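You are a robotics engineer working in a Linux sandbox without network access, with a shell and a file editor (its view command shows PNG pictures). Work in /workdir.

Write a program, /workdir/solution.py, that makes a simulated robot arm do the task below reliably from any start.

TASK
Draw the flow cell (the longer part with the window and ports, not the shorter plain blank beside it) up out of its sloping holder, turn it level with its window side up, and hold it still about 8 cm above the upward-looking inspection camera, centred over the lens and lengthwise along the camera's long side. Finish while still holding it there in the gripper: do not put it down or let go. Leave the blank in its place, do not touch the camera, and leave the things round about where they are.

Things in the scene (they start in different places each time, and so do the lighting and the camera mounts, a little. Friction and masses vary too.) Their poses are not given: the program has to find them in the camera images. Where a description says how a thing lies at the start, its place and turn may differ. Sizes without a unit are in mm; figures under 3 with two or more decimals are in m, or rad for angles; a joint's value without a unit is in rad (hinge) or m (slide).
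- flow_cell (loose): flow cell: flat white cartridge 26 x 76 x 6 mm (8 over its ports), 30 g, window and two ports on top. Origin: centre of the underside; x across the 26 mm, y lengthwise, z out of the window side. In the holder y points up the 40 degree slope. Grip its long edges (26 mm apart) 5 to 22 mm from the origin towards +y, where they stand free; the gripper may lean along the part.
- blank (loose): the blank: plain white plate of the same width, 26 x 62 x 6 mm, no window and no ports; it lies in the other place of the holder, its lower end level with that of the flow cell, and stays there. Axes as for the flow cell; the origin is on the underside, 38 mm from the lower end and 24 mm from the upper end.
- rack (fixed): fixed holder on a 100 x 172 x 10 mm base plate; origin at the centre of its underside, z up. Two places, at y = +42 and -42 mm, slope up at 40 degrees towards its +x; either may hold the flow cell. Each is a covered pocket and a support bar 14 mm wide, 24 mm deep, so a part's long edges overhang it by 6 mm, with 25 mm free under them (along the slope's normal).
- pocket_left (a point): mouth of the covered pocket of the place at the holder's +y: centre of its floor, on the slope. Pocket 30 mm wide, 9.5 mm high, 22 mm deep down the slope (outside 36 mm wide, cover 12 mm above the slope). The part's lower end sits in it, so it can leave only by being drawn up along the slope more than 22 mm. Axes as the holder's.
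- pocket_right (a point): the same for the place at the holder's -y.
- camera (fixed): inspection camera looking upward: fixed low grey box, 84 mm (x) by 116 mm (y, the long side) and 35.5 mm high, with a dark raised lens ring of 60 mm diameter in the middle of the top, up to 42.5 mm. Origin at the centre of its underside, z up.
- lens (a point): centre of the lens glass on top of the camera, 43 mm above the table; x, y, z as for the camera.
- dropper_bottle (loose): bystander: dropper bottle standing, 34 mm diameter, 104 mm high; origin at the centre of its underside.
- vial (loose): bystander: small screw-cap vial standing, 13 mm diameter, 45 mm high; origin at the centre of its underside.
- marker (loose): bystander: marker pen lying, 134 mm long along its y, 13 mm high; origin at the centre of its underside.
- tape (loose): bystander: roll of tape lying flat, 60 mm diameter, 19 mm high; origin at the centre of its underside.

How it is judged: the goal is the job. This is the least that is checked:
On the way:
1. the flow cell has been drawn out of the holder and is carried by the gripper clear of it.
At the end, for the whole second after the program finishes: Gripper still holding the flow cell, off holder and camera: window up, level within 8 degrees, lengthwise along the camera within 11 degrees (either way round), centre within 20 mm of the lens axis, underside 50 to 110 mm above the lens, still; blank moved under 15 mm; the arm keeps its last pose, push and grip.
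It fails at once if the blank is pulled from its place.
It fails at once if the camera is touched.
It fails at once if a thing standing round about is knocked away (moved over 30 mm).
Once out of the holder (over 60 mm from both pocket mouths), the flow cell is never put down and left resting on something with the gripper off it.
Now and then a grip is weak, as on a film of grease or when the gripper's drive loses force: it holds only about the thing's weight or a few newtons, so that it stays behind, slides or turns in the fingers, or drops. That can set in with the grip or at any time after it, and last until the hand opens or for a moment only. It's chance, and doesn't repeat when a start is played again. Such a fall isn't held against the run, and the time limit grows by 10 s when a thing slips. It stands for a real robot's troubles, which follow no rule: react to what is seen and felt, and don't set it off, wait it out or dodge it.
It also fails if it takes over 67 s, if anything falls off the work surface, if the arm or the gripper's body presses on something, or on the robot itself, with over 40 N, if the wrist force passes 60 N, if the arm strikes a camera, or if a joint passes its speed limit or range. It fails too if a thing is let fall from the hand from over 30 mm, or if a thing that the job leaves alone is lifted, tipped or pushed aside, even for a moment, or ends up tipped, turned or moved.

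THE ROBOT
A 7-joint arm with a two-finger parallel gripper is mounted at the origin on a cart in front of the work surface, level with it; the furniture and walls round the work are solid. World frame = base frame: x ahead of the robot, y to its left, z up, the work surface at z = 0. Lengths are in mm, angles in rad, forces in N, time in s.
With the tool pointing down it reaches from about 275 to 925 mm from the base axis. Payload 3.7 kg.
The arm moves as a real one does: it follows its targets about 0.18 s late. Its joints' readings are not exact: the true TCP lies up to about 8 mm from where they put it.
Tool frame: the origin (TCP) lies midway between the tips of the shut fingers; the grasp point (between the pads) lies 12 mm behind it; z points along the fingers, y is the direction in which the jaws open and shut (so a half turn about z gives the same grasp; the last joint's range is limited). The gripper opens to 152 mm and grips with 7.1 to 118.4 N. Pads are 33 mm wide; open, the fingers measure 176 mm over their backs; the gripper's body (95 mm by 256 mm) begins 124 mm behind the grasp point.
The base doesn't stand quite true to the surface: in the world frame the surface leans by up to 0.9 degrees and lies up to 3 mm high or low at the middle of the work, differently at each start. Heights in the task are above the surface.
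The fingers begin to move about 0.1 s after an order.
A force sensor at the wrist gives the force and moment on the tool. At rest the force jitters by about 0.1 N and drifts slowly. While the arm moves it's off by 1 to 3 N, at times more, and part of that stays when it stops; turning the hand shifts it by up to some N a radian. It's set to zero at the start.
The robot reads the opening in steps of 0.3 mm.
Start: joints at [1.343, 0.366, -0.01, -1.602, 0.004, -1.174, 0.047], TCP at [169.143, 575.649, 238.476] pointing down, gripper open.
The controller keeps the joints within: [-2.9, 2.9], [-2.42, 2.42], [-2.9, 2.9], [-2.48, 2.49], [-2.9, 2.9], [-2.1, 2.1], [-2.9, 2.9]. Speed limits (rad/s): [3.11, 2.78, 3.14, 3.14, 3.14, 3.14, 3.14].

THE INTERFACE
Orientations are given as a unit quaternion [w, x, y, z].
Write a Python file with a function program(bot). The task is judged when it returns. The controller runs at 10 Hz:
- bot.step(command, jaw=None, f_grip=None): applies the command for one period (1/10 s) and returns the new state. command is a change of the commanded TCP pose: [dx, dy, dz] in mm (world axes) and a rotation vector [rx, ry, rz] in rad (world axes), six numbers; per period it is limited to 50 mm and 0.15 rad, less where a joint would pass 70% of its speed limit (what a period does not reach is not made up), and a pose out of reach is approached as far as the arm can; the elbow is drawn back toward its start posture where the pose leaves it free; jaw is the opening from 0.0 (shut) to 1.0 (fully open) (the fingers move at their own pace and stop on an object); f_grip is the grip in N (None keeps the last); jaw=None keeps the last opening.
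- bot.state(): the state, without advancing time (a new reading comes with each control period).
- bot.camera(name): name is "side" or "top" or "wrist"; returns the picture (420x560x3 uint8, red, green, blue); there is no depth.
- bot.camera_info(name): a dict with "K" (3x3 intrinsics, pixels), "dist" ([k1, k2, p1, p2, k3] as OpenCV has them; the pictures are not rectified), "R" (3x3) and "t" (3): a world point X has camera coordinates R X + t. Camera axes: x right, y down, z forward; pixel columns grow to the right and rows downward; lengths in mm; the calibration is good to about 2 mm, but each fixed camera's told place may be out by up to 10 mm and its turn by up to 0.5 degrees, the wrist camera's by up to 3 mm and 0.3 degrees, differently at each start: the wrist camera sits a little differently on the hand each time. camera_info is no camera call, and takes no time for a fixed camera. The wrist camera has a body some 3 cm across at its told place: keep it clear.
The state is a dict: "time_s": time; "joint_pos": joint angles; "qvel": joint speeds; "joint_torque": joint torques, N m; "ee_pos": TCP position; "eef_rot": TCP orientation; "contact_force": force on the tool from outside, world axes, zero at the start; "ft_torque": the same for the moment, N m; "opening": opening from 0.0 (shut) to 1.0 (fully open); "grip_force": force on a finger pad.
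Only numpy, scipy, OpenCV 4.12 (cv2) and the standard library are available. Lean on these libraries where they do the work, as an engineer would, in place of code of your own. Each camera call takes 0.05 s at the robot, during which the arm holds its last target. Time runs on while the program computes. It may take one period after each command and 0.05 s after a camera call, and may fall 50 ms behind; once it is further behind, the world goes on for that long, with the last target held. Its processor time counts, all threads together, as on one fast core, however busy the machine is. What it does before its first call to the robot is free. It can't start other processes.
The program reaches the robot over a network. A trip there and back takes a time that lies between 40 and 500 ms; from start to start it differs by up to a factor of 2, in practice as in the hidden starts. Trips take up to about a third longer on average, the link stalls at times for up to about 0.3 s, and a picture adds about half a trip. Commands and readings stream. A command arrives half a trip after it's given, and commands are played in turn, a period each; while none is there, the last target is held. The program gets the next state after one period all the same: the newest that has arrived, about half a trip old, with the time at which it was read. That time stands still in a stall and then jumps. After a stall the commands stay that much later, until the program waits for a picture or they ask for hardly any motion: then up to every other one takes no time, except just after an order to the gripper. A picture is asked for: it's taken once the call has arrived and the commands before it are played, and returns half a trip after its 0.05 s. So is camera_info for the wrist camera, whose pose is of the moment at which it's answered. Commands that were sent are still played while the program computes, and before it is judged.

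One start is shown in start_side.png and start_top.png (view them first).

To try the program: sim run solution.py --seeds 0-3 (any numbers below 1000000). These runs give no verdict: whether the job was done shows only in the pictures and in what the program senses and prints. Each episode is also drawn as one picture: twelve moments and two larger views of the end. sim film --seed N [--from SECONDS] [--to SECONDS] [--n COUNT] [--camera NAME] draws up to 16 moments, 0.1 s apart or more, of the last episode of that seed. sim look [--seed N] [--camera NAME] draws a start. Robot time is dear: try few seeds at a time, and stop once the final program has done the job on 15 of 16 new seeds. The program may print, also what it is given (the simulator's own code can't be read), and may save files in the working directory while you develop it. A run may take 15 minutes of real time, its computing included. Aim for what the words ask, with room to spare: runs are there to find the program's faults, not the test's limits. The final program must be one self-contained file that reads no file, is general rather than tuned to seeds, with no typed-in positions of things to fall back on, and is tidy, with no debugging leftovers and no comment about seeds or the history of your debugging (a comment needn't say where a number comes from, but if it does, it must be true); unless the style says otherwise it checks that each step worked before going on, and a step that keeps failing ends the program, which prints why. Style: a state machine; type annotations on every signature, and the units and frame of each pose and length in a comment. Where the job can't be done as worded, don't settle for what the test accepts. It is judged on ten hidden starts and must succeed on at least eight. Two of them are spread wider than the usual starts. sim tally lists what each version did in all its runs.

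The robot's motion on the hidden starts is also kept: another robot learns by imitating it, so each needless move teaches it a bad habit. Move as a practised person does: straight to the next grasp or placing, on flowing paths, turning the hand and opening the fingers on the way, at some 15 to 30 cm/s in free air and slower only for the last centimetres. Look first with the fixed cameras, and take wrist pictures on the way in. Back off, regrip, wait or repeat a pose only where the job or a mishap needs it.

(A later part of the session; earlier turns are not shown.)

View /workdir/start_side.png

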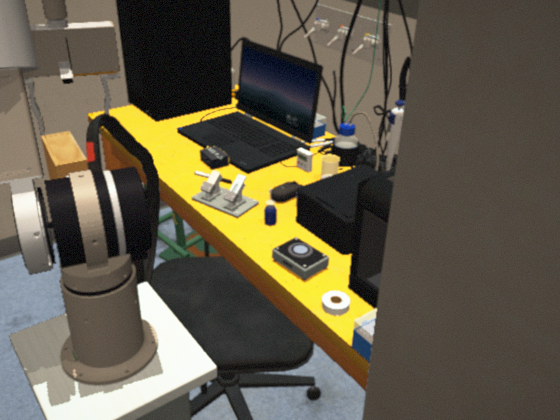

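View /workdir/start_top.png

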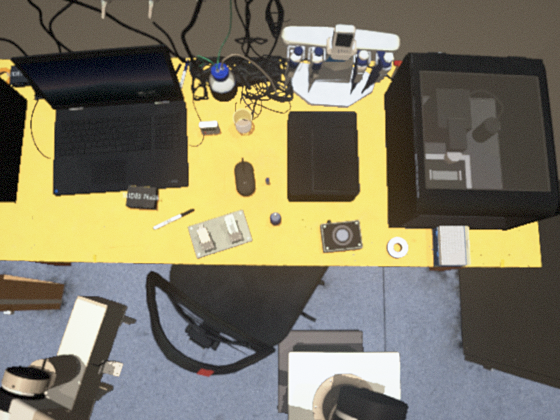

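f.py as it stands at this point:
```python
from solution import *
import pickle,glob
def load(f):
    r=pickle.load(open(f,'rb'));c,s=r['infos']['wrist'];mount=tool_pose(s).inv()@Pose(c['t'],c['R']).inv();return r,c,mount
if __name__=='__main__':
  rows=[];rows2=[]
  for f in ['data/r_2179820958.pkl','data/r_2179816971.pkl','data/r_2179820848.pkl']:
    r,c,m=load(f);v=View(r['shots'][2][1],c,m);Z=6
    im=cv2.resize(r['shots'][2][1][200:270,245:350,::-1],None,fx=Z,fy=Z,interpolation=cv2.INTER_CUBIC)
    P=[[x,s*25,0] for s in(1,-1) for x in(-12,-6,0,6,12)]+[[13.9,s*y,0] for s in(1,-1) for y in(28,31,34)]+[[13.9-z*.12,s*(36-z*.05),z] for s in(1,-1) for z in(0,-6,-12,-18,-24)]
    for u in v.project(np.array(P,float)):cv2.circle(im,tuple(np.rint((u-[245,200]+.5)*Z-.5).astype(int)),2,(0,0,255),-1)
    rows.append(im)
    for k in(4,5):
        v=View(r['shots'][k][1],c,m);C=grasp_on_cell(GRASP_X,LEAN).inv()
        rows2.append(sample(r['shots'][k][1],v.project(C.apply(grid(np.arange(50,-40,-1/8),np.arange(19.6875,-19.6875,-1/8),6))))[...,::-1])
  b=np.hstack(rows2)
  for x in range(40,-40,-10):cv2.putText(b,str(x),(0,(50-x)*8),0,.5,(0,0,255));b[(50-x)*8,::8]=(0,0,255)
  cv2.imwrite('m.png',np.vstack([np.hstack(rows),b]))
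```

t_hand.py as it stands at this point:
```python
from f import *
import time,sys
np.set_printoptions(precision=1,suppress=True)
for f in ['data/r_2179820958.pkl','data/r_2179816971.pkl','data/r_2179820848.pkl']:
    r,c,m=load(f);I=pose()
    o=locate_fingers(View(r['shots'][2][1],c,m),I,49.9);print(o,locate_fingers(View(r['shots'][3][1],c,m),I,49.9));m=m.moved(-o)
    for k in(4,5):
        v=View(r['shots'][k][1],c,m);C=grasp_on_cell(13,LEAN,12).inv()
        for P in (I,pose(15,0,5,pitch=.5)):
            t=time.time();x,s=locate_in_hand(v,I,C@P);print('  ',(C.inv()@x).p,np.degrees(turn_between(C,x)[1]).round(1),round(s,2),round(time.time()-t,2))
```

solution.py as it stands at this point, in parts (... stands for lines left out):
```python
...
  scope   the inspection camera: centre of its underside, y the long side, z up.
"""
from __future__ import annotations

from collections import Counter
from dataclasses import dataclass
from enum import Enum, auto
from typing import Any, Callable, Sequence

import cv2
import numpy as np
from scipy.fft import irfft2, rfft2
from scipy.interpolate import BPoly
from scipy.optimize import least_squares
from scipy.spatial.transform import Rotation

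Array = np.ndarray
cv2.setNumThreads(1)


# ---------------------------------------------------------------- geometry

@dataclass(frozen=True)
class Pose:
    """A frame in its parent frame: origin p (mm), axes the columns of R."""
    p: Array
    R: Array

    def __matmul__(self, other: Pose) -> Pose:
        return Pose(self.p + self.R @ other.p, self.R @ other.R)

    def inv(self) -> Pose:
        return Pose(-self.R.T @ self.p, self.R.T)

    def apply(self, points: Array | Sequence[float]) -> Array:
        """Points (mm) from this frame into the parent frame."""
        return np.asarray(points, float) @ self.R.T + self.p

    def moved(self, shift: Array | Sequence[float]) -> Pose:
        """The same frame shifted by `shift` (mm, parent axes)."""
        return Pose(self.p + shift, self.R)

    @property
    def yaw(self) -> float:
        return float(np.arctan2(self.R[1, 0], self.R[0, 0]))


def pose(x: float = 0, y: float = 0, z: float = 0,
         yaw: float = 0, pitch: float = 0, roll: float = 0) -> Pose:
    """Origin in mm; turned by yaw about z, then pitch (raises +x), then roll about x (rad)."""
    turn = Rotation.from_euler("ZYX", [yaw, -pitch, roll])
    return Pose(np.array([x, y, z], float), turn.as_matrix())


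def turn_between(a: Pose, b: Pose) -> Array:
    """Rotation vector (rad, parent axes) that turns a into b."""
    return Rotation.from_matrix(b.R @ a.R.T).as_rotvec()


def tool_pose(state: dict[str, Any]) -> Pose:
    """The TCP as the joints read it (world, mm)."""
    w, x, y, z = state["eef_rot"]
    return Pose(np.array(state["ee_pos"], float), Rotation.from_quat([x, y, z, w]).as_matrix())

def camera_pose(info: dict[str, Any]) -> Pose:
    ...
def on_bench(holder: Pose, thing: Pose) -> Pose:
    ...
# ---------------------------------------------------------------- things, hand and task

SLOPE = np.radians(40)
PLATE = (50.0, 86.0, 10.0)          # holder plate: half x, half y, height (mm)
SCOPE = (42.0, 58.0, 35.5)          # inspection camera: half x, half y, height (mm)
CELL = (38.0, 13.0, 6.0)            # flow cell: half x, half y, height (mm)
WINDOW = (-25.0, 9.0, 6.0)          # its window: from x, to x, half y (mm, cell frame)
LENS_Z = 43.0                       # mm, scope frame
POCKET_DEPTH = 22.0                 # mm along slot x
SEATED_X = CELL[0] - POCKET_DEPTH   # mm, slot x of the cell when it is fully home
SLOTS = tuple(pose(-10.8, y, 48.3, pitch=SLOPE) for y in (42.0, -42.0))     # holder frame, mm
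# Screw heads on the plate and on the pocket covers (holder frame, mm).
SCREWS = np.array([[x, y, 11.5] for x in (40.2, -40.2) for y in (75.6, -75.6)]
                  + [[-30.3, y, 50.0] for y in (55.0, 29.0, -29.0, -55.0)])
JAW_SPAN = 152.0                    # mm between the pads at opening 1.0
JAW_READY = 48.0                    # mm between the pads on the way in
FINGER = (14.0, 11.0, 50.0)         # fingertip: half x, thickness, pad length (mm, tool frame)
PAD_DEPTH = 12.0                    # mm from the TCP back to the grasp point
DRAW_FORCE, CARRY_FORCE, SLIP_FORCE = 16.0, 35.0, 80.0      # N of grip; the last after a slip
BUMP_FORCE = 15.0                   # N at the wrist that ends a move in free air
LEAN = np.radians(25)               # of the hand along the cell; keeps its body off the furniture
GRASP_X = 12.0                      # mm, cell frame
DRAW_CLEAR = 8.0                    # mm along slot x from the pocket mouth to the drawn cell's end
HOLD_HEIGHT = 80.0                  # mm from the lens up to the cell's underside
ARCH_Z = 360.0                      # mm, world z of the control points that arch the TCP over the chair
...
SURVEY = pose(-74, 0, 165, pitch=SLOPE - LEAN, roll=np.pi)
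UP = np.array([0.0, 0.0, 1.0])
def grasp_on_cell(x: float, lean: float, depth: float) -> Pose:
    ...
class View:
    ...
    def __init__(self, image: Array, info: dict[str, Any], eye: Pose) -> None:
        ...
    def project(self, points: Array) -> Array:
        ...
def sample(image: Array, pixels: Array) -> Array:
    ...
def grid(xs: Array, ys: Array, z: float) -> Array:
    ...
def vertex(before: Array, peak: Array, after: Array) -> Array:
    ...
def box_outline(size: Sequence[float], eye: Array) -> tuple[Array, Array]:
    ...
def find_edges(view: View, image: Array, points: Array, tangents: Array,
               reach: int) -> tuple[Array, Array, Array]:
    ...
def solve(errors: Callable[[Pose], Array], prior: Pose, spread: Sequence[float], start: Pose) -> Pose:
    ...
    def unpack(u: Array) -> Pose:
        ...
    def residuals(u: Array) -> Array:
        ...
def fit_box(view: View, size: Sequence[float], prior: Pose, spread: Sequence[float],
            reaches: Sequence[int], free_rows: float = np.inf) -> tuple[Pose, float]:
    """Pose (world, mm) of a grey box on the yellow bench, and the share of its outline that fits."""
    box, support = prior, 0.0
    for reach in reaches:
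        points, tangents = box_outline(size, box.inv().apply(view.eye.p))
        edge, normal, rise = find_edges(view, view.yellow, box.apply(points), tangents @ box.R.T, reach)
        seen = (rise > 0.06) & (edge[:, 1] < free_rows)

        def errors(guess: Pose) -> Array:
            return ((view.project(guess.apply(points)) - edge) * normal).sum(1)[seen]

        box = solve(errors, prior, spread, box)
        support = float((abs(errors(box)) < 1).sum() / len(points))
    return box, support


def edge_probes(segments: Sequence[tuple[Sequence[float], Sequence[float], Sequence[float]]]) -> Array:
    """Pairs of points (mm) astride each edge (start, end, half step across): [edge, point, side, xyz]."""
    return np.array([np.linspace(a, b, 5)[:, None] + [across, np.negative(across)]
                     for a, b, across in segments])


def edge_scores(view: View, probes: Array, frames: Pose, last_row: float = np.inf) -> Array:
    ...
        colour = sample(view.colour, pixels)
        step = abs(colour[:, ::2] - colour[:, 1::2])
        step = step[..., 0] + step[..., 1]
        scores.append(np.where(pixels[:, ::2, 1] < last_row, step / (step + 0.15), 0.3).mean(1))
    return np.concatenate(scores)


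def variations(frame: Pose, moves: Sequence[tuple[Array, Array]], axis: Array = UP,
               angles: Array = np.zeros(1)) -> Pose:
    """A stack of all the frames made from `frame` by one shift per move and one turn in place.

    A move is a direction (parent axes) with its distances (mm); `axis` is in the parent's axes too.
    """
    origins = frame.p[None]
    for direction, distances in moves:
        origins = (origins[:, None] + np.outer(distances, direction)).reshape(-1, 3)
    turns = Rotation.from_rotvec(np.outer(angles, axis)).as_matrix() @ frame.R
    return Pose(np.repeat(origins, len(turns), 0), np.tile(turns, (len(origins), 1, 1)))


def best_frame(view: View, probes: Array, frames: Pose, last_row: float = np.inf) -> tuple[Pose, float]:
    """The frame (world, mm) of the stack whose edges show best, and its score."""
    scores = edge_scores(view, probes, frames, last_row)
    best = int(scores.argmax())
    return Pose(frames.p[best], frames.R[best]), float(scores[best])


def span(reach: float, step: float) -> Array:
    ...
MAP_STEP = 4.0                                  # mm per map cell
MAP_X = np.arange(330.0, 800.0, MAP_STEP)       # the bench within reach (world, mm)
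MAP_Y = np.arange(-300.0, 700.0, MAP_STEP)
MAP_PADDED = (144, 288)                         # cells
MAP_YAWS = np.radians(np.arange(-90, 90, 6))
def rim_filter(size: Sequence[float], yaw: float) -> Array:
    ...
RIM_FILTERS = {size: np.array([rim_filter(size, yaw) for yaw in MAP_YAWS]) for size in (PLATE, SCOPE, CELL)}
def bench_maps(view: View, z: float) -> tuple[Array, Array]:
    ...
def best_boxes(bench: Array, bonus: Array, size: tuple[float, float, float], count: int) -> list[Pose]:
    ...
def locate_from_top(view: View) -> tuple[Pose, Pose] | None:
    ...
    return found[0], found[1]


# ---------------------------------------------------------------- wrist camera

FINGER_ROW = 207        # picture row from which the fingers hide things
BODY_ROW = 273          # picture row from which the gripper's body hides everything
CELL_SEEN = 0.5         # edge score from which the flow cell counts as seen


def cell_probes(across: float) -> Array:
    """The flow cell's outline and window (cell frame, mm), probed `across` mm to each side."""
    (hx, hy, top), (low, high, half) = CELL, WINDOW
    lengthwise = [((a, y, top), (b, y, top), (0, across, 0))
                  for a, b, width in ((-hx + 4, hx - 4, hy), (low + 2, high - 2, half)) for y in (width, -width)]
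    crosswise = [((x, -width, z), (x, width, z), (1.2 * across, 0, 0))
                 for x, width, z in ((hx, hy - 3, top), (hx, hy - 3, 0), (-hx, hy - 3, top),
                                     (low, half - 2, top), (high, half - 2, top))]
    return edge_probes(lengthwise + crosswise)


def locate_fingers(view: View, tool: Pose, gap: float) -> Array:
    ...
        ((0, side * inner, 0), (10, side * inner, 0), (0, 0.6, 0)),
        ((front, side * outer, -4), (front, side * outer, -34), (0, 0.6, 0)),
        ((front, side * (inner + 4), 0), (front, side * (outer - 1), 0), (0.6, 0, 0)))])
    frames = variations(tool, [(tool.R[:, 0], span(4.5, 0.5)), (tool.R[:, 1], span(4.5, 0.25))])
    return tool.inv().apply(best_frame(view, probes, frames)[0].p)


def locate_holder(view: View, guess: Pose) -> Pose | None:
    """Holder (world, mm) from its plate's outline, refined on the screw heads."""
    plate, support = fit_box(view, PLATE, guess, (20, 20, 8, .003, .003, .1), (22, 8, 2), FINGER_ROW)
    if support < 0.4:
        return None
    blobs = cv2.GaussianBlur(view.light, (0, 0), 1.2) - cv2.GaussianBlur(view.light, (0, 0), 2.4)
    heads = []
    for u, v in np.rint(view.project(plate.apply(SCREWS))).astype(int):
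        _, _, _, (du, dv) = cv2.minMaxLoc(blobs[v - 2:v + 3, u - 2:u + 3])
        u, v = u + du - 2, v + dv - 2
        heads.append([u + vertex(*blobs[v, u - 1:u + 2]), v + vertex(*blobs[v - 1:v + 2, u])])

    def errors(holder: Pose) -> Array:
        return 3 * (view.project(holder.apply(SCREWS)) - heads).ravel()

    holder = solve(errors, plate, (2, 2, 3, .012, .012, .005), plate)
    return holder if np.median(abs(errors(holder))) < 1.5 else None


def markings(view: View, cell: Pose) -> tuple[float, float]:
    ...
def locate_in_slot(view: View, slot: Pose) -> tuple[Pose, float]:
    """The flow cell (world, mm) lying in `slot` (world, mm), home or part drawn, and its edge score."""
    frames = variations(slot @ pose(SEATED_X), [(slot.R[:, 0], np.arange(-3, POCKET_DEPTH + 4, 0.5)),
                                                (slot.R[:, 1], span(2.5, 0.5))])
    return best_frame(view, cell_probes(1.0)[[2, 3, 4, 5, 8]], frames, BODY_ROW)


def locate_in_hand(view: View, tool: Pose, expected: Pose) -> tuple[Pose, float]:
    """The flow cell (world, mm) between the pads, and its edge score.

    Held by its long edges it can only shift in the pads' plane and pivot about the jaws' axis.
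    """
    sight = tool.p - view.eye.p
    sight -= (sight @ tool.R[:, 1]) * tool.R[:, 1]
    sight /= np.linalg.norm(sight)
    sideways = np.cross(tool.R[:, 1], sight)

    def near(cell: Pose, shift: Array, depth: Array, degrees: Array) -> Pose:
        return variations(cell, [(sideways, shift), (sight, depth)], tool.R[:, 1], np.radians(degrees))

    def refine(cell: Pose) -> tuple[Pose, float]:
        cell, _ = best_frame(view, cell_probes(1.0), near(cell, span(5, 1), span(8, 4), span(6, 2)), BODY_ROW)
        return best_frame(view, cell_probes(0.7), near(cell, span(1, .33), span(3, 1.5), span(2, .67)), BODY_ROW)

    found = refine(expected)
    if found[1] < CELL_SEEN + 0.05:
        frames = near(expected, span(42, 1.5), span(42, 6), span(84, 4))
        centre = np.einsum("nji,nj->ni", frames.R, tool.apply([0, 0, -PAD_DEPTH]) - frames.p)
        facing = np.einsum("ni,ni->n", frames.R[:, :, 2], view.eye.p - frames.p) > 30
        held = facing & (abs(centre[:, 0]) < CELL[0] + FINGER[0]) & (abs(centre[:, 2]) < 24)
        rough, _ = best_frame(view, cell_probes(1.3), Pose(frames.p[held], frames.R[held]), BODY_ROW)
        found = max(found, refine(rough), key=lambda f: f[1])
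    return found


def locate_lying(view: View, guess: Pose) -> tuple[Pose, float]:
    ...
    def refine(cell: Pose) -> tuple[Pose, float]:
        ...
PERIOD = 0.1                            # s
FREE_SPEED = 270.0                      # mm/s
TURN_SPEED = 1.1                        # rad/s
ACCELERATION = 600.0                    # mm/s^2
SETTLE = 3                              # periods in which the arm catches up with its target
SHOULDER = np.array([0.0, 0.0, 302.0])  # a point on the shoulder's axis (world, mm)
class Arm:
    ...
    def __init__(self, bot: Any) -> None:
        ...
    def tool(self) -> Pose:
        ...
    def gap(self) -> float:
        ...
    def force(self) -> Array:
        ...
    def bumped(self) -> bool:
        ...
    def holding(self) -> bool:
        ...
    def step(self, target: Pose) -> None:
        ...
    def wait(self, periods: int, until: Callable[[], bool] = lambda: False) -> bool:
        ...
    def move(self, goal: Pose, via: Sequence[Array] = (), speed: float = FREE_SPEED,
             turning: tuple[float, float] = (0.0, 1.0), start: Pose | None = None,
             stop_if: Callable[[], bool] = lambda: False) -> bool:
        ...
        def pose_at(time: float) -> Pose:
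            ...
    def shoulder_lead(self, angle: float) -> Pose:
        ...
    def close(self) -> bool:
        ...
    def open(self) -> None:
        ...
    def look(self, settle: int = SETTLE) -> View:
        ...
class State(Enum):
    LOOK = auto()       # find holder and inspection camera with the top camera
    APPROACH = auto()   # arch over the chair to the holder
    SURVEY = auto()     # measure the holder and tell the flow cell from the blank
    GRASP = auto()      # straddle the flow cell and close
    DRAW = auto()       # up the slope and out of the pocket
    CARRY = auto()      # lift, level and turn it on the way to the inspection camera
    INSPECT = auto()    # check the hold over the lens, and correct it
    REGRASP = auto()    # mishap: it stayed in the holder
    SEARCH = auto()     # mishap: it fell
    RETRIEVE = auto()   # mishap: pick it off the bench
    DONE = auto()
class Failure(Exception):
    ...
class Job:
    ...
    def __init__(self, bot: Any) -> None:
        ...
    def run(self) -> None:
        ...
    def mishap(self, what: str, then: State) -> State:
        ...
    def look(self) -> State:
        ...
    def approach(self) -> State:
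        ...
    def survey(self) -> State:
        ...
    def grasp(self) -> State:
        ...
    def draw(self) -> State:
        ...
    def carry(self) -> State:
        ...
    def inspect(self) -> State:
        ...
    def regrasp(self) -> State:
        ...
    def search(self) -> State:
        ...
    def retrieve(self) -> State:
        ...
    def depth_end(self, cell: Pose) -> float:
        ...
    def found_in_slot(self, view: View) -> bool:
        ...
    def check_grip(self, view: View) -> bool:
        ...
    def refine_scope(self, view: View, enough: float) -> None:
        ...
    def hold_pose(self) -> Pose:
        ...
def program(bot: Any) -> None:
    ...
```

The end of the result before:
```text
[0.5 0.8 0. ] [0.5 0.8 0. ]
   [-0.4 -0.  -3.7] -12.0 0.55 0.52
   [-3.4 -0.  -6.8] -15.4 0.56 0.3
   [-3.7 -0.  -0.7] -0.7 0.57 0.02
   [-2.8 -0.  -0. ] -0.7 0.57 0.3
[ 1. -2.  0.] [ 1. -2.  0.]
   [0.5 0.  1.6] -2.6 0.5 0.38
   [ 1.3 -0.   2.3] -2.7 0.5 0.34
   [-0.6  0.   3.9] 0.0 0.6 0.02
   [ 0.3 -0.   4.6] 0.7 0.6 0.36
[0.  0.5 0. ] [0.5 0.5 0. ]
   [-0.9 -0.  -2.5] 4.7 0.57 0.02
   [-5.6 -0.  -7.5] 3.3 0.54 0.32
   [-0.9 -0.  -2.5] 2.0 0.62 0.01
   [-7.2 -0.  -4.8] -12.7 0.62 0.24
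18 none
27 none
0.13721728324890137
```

```bash
cd /workdir; cat > t_hand.py <<'E'
from f import *
import time,sys
np.set_printoptions(precision=1,suppress=True)
ims=[]
for f in ['data/r_2179820958.pkl','data/r_2179816971.pkl','data/r_2179820848.pkl']:
    r,c,m=load(f);I=pose()
    o=locate_fingers(View(r['shots'][2][1],c,m),I,49.9);m=m.moved(-o)
    for k in(4,5):
        v=View(r['shots'][k][1],c,m);C=grasp_on_cell(13,LEAN,12).inv()
        for P in (I,pose(15,0,5,pitch=.5)):
            t=time.time();x,s=locate_in_hand(v,I,C@P);print('  ',(C.inv()@x).p,np.degrees(turn_between(C,x)[1]).round(1),round(s,2),round(time.time()-t,2))
            im=cv2.resize(r['shots'][k][1][203:283,276:316,::-1],None,fx=8,fy=8,interpolation=cv2.INTER_CUBIC)
            for u in v.project(x.apply(cell_probes(1).mean(2).reshape(-1,3))):cv2.circle(im,tuple(np.rint((u-[276,203]+.5)*8-.5).astype(int)),2,(0,0,255),-1)
            ims.append(im)
cv2.imwrite('m.png',np.vstack([np.hstack(ims[::2]),np.hstack(ims[1::2])]))
import solution
d=pickle.load(open(sorted(glob.glob('data/p_*'))[0],'rb'));c=d['top'][1]
for s in range(1,31):
    v=View(cv2.imread(f'pics/look_{s}.png')[...,::-1],c,camera_pose(c))
    bench, dark = bench_maps(v, 20.0)
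    pale, lens = -cv2.blur(dark, (23, 23)), cv2.blur(dark, (19, 19)) - cv2.blur(dark, (5, 5))
    print(s,[round(fit_box(v,z,best_boxes(bench,b,z,1)[0],(20, 20, .1, .001, .001, .2), (4, 2))[1],2) for z,b in((PLATE,pale),(SCOPE,lens))],end='; ')
E
python3 t_hand.py
```

View /workdir/m.png

```text
   [-0.4 -0.  -3.7] -12.0 0.55 0.45
   [-3.4 -0.  -6.8] -15.4 0.56 0.34
   [-3.7 -0.  -0.7] -0.7 0.57 0.02
   [-2.8 -0.  -0. ] -0.7 0.57 0.33
   [0.5 0.  1.6] -2.6 0.5 0.39
   [ 1.3 -0.   2.3] -2.7 0.5 0.3
   [-0.6  0.   3.9] 0.0 0.6 0.01
   [ 0.3 -0.   4.6] 0.7 0.6 0.26
   [-0.9 -0.  -2.5] 4.7 0.57 0.01
   [-5.6 -0.  -7.5] 3.3 0.54 0.24
   [-0.9 -0.  -2.5] 2.0 0.62 0.01
   [-7.2 -0.  -4.8] -12.7 0.62 0.22
1 [1.0, 0.68]; 2 [1.0, 0.81]; 3 [1.0, 0.53]; 4 [1.0, 0.85]; 5 [0.71, 0.53]; 6 [1.0, 0.74]; 7 [1.0, 0.68]; 8 [0.99, 0.55]; 9 [1.0, 0.46]; 10 [0.66, 0.45]; 11 [1.0, 0.82]; 12 [1.0, 0.63]; 13 [1.0, 0.87]; 14 [0.99, 0.75]; 15 [1.0, 0.94]; 16 [1.0, 0.54]; 17 [1.0, 0.97]; 18 [0.57, 0.32]; 19 [0.69, 0.51]; 20 [1.0, 0.7]; 21 [0.96, 0.52]; 22 [1.0, 0.51]; 23 [0.99, 0.66]; 24 [1.0, 0.9]; 25 [1.0, 0.93]; 26 [0.9, 0.5]; 27 [0.93, 0.35]; 28 [1.0, 0.79]; 29 [0.7, 0.45]; 30 [0.99, 0.55];
```

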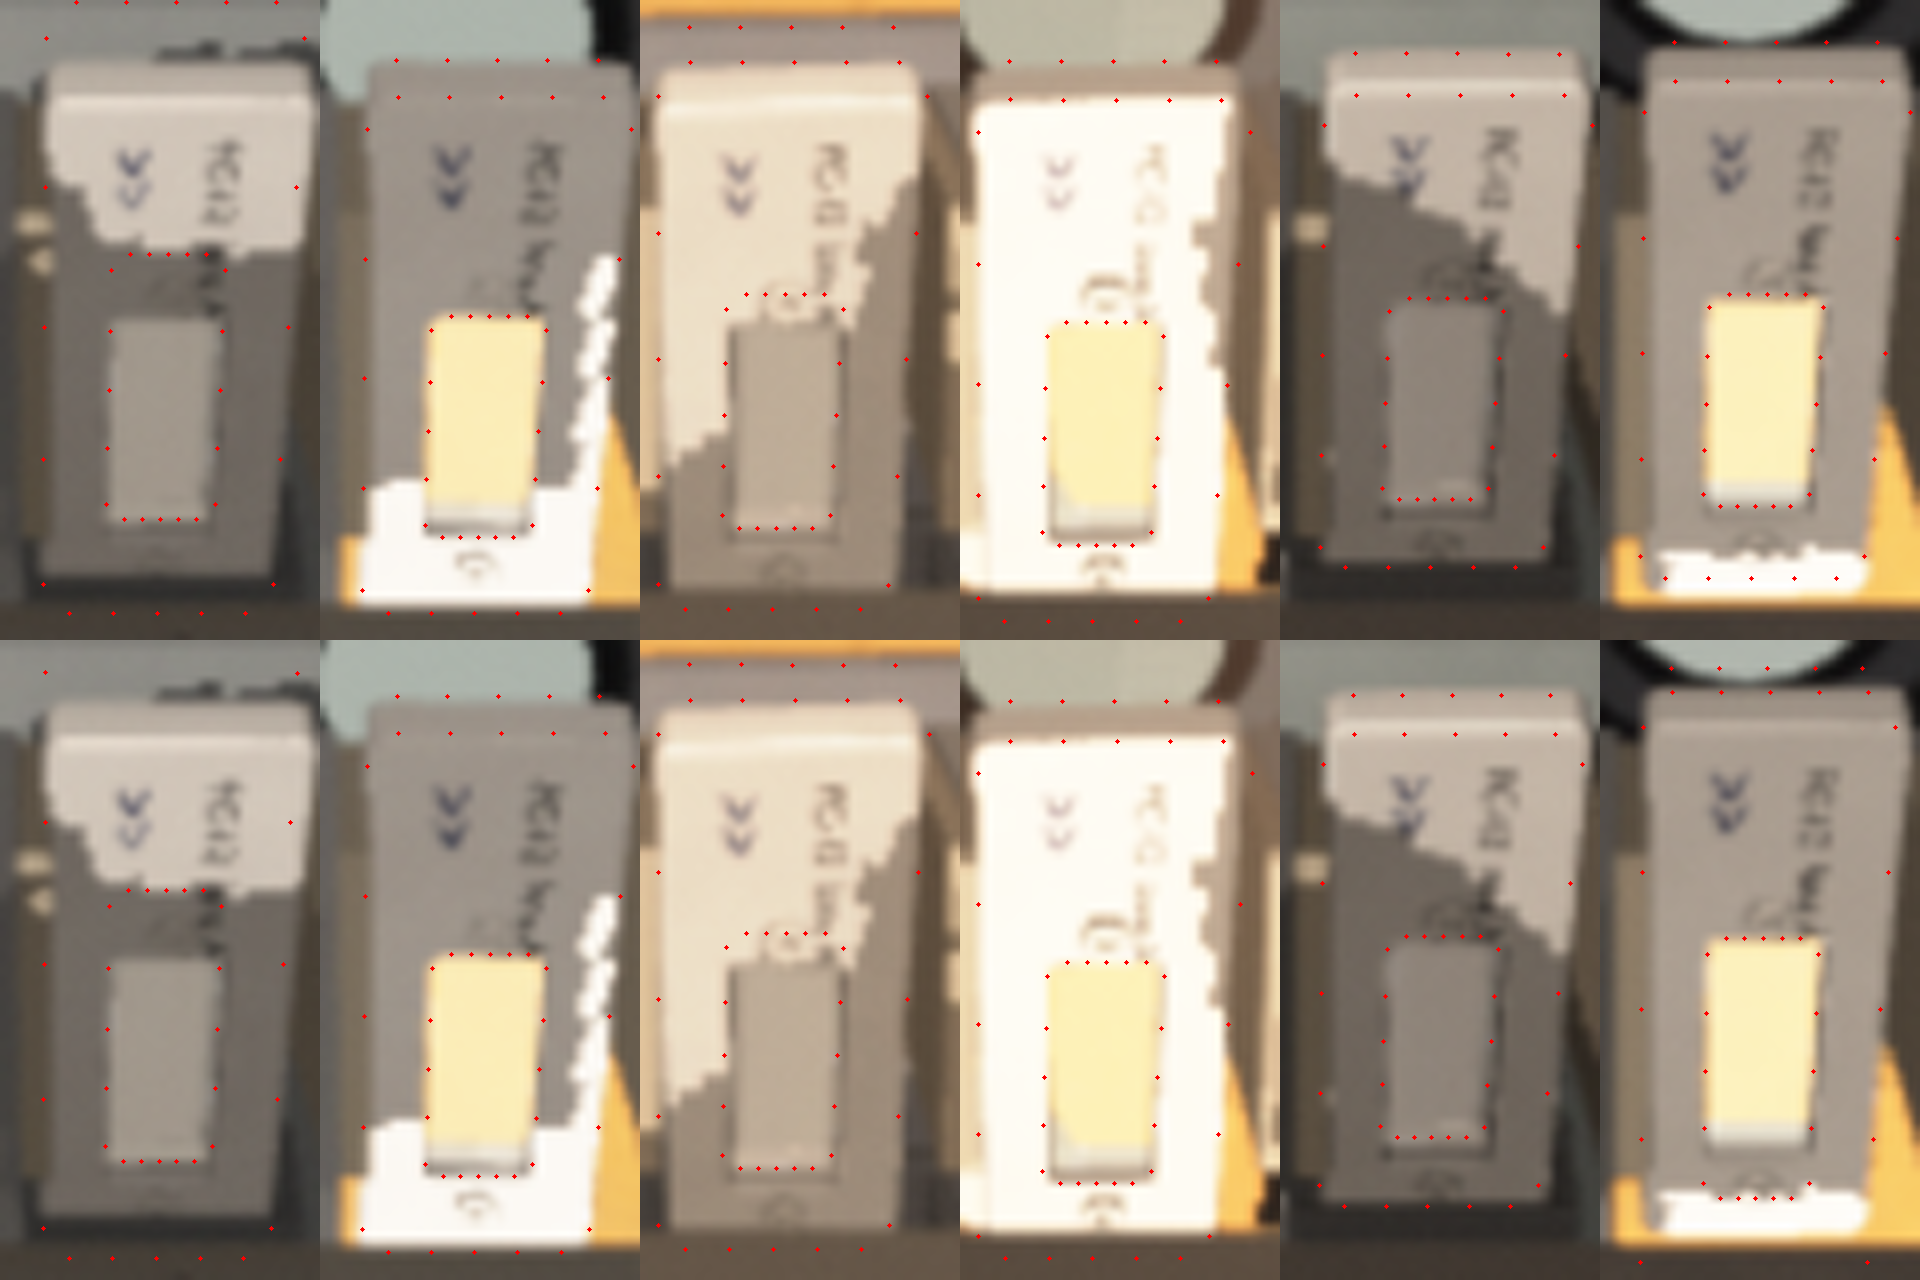

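```bash
cd /workdir; python3 - <<'E'
s=open('solution.py').read()
a=s.index('def edge_probes');b=s.index('def variations')
s=s[:a]+'''@dataclass(frozen=True)
class Pattern:
    """What a thing looks like: pairs of its points (mm) that should or should not differ in colour."""
    pairs: Array        # [pair, side, xyz]
    weights: Array      # per pair; negative where no edge belongs
    blue: Array         # per pair; True where the first point is blue print

    def __add__(self, other: Pattern) -> Pattern:
        return Pattern(np.r_[self.pairs, other.pairs], np.r_[self.weights, other.weights],
                       np.r_[self.blue, other.blue])

    def scores(self, view: View, frames: Pose, last_row: float) -> Array:
        """The match (1 at best) in each of a stack of frames (world, mm); rows from `last_row` are hidden."""
        pixels = view.project(self.pairs.reshape(-1, 3) @ frames.R.transpose(0, 2, 1) + frames.p[:, None])
        colour = sample(view.colour, pixels)
        step = colour[:, 1::2] - colour[:, ::2]
        step = np.where(self.blue, 4 * np.maximum(step[..., 1], 0), abs(step[..., 0]) + abs(step[..., 1]))
        contrast = np.where(pixels[:, ::2, 1] < last_row, step / (step + 0.08), 0.3)
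        return contrast @ self.weights / self.weights[self.weights > 0].sum()

    def best(self, view: View, frames: Pose, last_row: float = np.inf) -> tuple[Pose, float]:
        """The best matching frame of the stack (world, mm) and its score."""
        scores = np.concatenate([self.scores(view, Pose(frames.p[i:i + 500], frames.R[i:i + 500]), last_row)
                                 for i in range(0, len(frames.p), 500)])
        best = int(scores.argmax())
        return Pose(frames.p[best], frames.R[best]), float(scores[best])


def edge(start: Sequence[float], end: Sequence[float], across: Sequence[float],
         count: int, weight: float = 1.0, blue: bool = False) -> Pattern:
    """`count` pairs astride the line from `start` to `end`, `across` to either side (all mm)."""
    pairs = np.linspace(start, end, count)[:, None] + [across, np.negative(across)]
    return Pattern(pairs, np.full(count, weight / count), np.full(count, blue))


'''+s[b:]
a=s.index('def best_frame');b=s.index('def span')
s=s[:a]+s[b:]
a=s.index('def cell_probes');b=s.index('def locate_holder')
s=s[:a]+'''@cache
def cell_pattern(blur: float) -> Pattern:
    """The flow cell's window side (cell frame, mm), probed `blur` mm to either side of each edge."""
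    (hx, hy, top), (low, high, half) = CELL, WINDOW
    dx, dy = (1.2 * blur, 0, 0), (0, blur, 0)
    edges = [edge((hx, -10, 0.5), (hx, 10, 0.5), dx, 4),
             edge((hx - 0.5, -10, top), (hx - 0.5, 10, top), dx, 4, 0.5),
             edge((hx - 3, -10, top), (hx - 3, 10, top), (0.6, 0, 0), 4, -0.5),
             edge((-hx, -10, top - 1), (-hx, 10, top - 1), dx, 4, 0.3),
             edge((high + 2, half, top), (high + 11, half, top), dy, 4, -0.5)]
    edges += [edge((x, -4, top), (x, 4, top), dx, 3, 0.8) for x in (low, high)]
    for side in (1, -1):
        edges += [edge((3 - hx, side * hy, top - 1), (hx - 2, side * hy, top - 1), dy, 9),
                  edge((low + 1, side * half, top), (high - 1, side * half, top), dy, 8),
                  edge((low - 8, side * half, top), (low - 2, side * half, top), dy, 3, -0.3),
                  edge((low, side * 9.5, top), (high, side * 9.5, top), dx, 2, -0.5)]
        y = ARROWS[2] + 2 * side
        edges.append(edge((ARROWS[0], y, top), (ARROWS[1], y, top), (0, -2 * side, 0), 4, blue=True))
    return sum(edges[1:], edges[0])


def locate_fingers(view: View, tool: Pose, gap: float) -> Array:
    """How far (mm, tool frame) the fingers, `gap` mm apart, appear from where they should."""
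    front, inner, outer = FINGER[0], gap / 2, gap / 2 + FINGER[1]
    edges = []
    for side in (1, -1):
        edges += [edge((-12, side * inner, 0), (10, side * inner, 0), (0, 0.6, 0), 10, 2),
                  edge((front, side * outer, -4), (front, side * outer, -34), (0, 0.6, 0), 5),
                  edge((front, side * (inner + 4), 0), (front, side * (outer - 1), 0), (0.6, 0, 0), 5)]
    frames = variations(tool, [(tool.R[:, 0], span(4.5, 0.5)), (tool.R[:, 1], span(4.5, 0.25))])
    return tool.inv().apply(sum(edges[1:], edges[0]).best(view, frames)[0].p)


'''+s[b:]
import re
s=s.replace("best_frame(view, cell_probes(1.0)[[2, 3, 4, 5, 8]], frames","cell_pattern(1.0).best(view, frames")
s=re.sub(r"best_frame\(view, cell_probes\((.*?)\), ",r"cell_pattern(\1).best(view, ",s)
s=s.replace("LENS_Z = 43","ARROWS = (25.5, 31.5, 4.5)          # the blue arrows on its label: from x, to x, y (mm, cell frame)\nLENS_Z = 43")
s=s.replace("from typing","from functools import cache\nfrom typing").replace("abs(errors(box)) < 1)","abs(errors(box)) < 1.5)")
s=s.replace("CELL_SEEN = 0.5 ","CELL_SEEN = 0.35")
s=s.replace("if found[1] < CELL_SEEN + 0.05:","if found[1] < 0.5:")
open('solution.py','w').write(s)
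E
sed -i 's/cell_probes(1).mean(2).reshape(-1,3)/cell_pattern(1).pairs.mean(1)[cell_pattern(1).weights>0]/' t_hand.py; python3 t_hand.py
```

```text
   [-4.6 -0.  -2.6] 2.7 0.64 0.03
   [-1.9 -0.  -0.1] 3.3 0.64 0.39
   [-0.8  0.   2.1] 1.3 0.67 0.02
   [-1.9 -0.   1.2] 1.3 0.67 0.39
   [-5.3 -0.  -2. ] 1.4 0.51 0.01
   [-3.8 -0.  -0.5] 2.0 0.52 0.42
   [-0.6  0.   3.9] 0.0 0.56 0.02
   [-2.  -0.   2.6] -0.7 0.55 0.43
   [-5.1 -0.  -6.2] 2.7 0.64 0.01
   [-6.2 -0.  -7.6] 2.0 0.64 0.36
   [ 0.3 -0.  -1.6] 4.7 0.72 0.02
   [ 0.4 -0.  -1.4] 4.7 0.72 0.55
1 [1.0, 0.98]; 2 [1.0, 0.94]; 3 [1.0, 0.74]; 4 [1.0, 0.97]; 5 [0.99, 0.8]; 6 [1.0, 0.8]; 7 [1.0, 0.98]; 8 [1.0, 0.84]; 9 [1.0, 0.85]; 10 [1.0, 0.63]; 11 [1.0, 0.96]; 12 [1.0, 0.88]; 13 [1.0, 0.97]; 14 [1.0, 0.76]; 15 [1.0, 1.0]; 16 [1.0, 0.73]; 17 [1.0, 0.98]; 18 [1.0, 0.56]; 19 [0.9, 0.64]; 20 [1.0, 0.76]; 21 [1.0, 0.6]; 22 [1.0, 0.63]; 23 [1.0, 0.84]; 24 [1.0, 0.98]; 25 [1.0, 1.0]; 26 [1.0, 0.8]; 27 [1.0, 0.63]; 28 [1.0, 0.93]; 29 [0.95, 0.65]; 30 [1.0, 0.86];
```

```bash
cd /workdir; cat solution.py hook.py > dev.py; sim run dev.py --seeds 3-7 | tee log1.txt
```

```text
seed 3: ran (16.86 s, 0.23 s of it while the program computed)
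  peaks (forces smoothed over 0.04 s; joint_speed as a share of its limit): {'wrist_N': 27.45, 'joint_speed': 0.33}
  printed:
    data/r_2187419439.pkl
    DBG fingers [2. 0. 0.]
    DBG holder [507.07 364.49   0.53] [ 0.35 12.77  0.55] [ 0.59 -0.59 -0.16] -0.05062443378674532
    DBG marks [(0.00013184547424316406, 0.0017308169044554234), (0.3394346237182617, 0.03516295924782753)] [0.2857749631128056, 0.6191249781042716]
    DBG scope [456.49  16.79  -3.52] [-4.38 -4.73 -0.07] -0.37777182469694465 0.42
    DBG hand [1.47 0.   0.71] -3.3499999999999956 0.6725931091665622
    DBG end 0.06643398983781879
    7.3 s: the flow cell stayed in its pocket
    DBG slot [17.5  1.  -0. ] 0.4187133957325848
    DBG hand [1.98 0.   0.27] -3.349999999999998 0.6374424069031526
    DBG end 11.071422054426172
    DBG hand [3.37 0.   2.37] -0.00999999999999979 0.569906134518943
    DBG scope [462.49  10.1   -7.74] [  1.61 -11.42  -4.29] -1.005312180733808 0.6
    14.7 s: the hold was out by 11 mm and 1 degrees
    DBG hand [ 3.78 -0.    3.34] -1.34 0.5718165628328582
    DBG scope [461.47   7.45  -8.59] [-1.02 -2.65 -0.85] -0.5543471398742759 0.63
    Holding the flow cell within 1.9 mm and 0.5 degrees of its place, as measured.
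seed 4: ran (13.14 s, 0.07 s of it while the program computed)
  peaks (forces smoothed over 0.04 s; joint_speed as a share of its limit): {'wrist_N': 12.07, 'joint_speed': 0.26}
  printed:
    data/r_2187414462.pkl
    DBG fingers [ 3. -0.  0.]
    DBG holder [503.62 384.93   4.66] [9.73 1.53 4.68] [ 0.29 -0.11  0.76] 0.4821244749760944
    DBG marks [(0.00021219253540039062, 0.0013211092445999384), (0.266895055770874, 0.01954047754406929)] [0.30090171687955025, 0.5774562729530293]
    DBG scope [492.67  84.97   3.14] [0. 0. 0.] 0.0 0.0
    DBG hand [-3.19 -0.    1.43] -4.0200000000000005 0.6509295676583887
    DBG end 10.375288721092865
    DBG hand [-1.19  0.   -0.23] 3.3200000000000034 0.5739531928215362
    DBG scope [494.92  70.58  -0.68] [  2.25 -14.39  -3.82] 1.0175807641338237 0.65
    10.8 s: the hold was out by 13 mm and 1 degrees
    DBG hand [-1.19  0.   -0.23] 3.3200000000000025 0.5849598234497972
    DBG scope [495.1   69.27  -0.58] [ 0.18 -1.31  0.09] -0.13138829814099906 0.69
    Holding the flow cell within 1.6 mm and 0.1 degrees of its place, as measured.
seed 5: ran (19.86 s, 0.16 s of it while the program computed)
  peaks (forces smoothed over 0.04 s; joint_speed as a share of its limit): {'wrist_N': 32.2, 'joint_speed': 0.34}
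  printed:
    data/r_2187419369.pkl
    DBG fingers [4.5  0.75 0.  ]
    DBG holder [534.36 313.31   0.83] [4.47 4.2  0.86] [ 0.62 -0.2   0.49] -0.3617560661059693
    DBG marks [(0.28848838806152344, 0.018624279648065567), (6.747245788574219e-05, 0.0009860354475677013)] [0.5441905245378649, 0.3245388401403674]
    DBG scope [494.47  51.34  -8.94] [-0.13 -2.29 -6.87] 1.1077761360968021 0.76
    DBG hand [0.39 0.   0.98] -2.6699999999999955 0.5965782719428692
    DBG end 0.899740207705527
    8.6 s: the flow cell stayed in its pocket
    DBG slot [14.5 -2.   0. ] 0.5353655048330087
    DBG hand [0.14 0.   1.2 ] -2.6699999999999986 0.5719311041676276
    DBG end 12.408241784879124
    DBG hand [-1.42  0.   -0.11] -0.009999999999999785 0.581294606480643
    DBG scope [494.54  40.52  -9.44] [  0.07 -10.82  -0.5 ] 0.4298966947492984 0.6
    17.3 s: the hold was out by 10 mm and 0 degrees
    DBG hand [1.43 0.   2.72] -0.6800000000000002 0.5934426187918062
    DBG scope [494.72  40.42  -7.86] [ 0.18 -0.1   1.58] -0.18152552963706556 0.64
    Holding the flow cell within 1.2 mm and 0.2 degrees of its place, as measured.
seed 6: ran (14.0 s, 0.05 s of it while the program computed)
  peaks (forces smoothed over 0.04 s; joint_speed as a share of its limit): {'wrist_N': 21.68, 'joint_speed': 0.25}
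  printed:
    data/r_2187418504.pkl
    DBG fingers [ 1.5   0.75 -0.  ]
    DBG holder [502.2  283.46   6.83] [0.99 6.93 6.84] [ 0.34  0.11 -0.05] 0.25573754791675024
    DBG marks [(0.23377537727355957, 0.02662670612335205), (0.0006442070007324219, 0.00208267685957253)] [0.5786307368115973, 0.2984392682817516]
    DBG scope [527.39  24.     5.24] [-6.06 -2.19 -0.02] 0.7352769644063776 0.44
    DBG hand [3.01 0.   6.  ] -6.010000000000004 0.6749401487020366
    DBG end 15.632765329338206
    DBG hand [-2.98 -0.   -0.47] 5.320000000000005 0.648881664306676
    DBG scope [531.91  15.56   2.03] [ -1.54 -10.63  -3.23] 0.6612919692089143 0.68
    11.6 s: the hold was out by 7 mm and 5 degrees
    DBG hand [-1.01 -0.   -1.11] -0.68 0.6607970826307034
    DBG scope [531.93  16.71   1.64] [ 0.02  1.15 -0.38] -0.16589307428205474 0.62
    Holding the flow cell within 2.2 mm and 0.1 degrees of its place, as measured.
seed 7: ran (14.15 s)
  peaks (forces smoothed over 0.04 s; joint_speed as a share of its limit): {'wrist_N': 18.58, 'joint_speed': 0.28}
  printed:
    data/r_2187776086.pkl
    DBG fingers [ 3.   -0.75 -0.  ]
    DBG holder [482.31 244.73   1.46] [-3.88  4.    1.48] [ 0.83 -0.24  0.2 ] -0.002049907471443668
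    DBG marks [(0.0003733634948730469, 0.0011571741197258234), (0.40123772621154785, 0.026431774720549583)] [0.303096985727346, 0.6089888704559782]
    DBG scope [469.78 -14.08  -5.96] [-0.8   1.19 -3.62] 0.4017061691808758 0.57
    DBG hand [3.61 0.   2.17] -4.009999999999999 0.6431148525065441
    DBG end 15.834807536651027
    DBG hand [-3.54 -0.   -2.13] 3.9900000000000015 0.5967326420663069
    DBG scope [477.38 -26.11  -4.75] [  6.8  -10.84  -2.41] 0.3760195680858195 0.65
    11.8 s: the hold was out by 10 mm and 4 degrees
    DBG hand [-1.39 -0.   -2.1 ] 3.3200000000000016 0.5940111886947743
    DBG scope [480.33 -25.38  -3.22] [2.94 0.73 1.53] -0.159117248968643 0.63
    Holding the flow cell within 4.3 mm and 0.3 degrees of its place, as measured.
seed 3 drawn, picture: /workdir/pics/film_13_3.png
seed 4 drawn, picture: /workdir/pics/film_13_4.png
seed 5 drawn, picture: /workdir/pics/film_13_5.png
seed 6 drawn, picture: /workdir/pics/film_13_6.png
seed 7 drawn, picture: /workdir/pics/film_13_7.png
5 run
```

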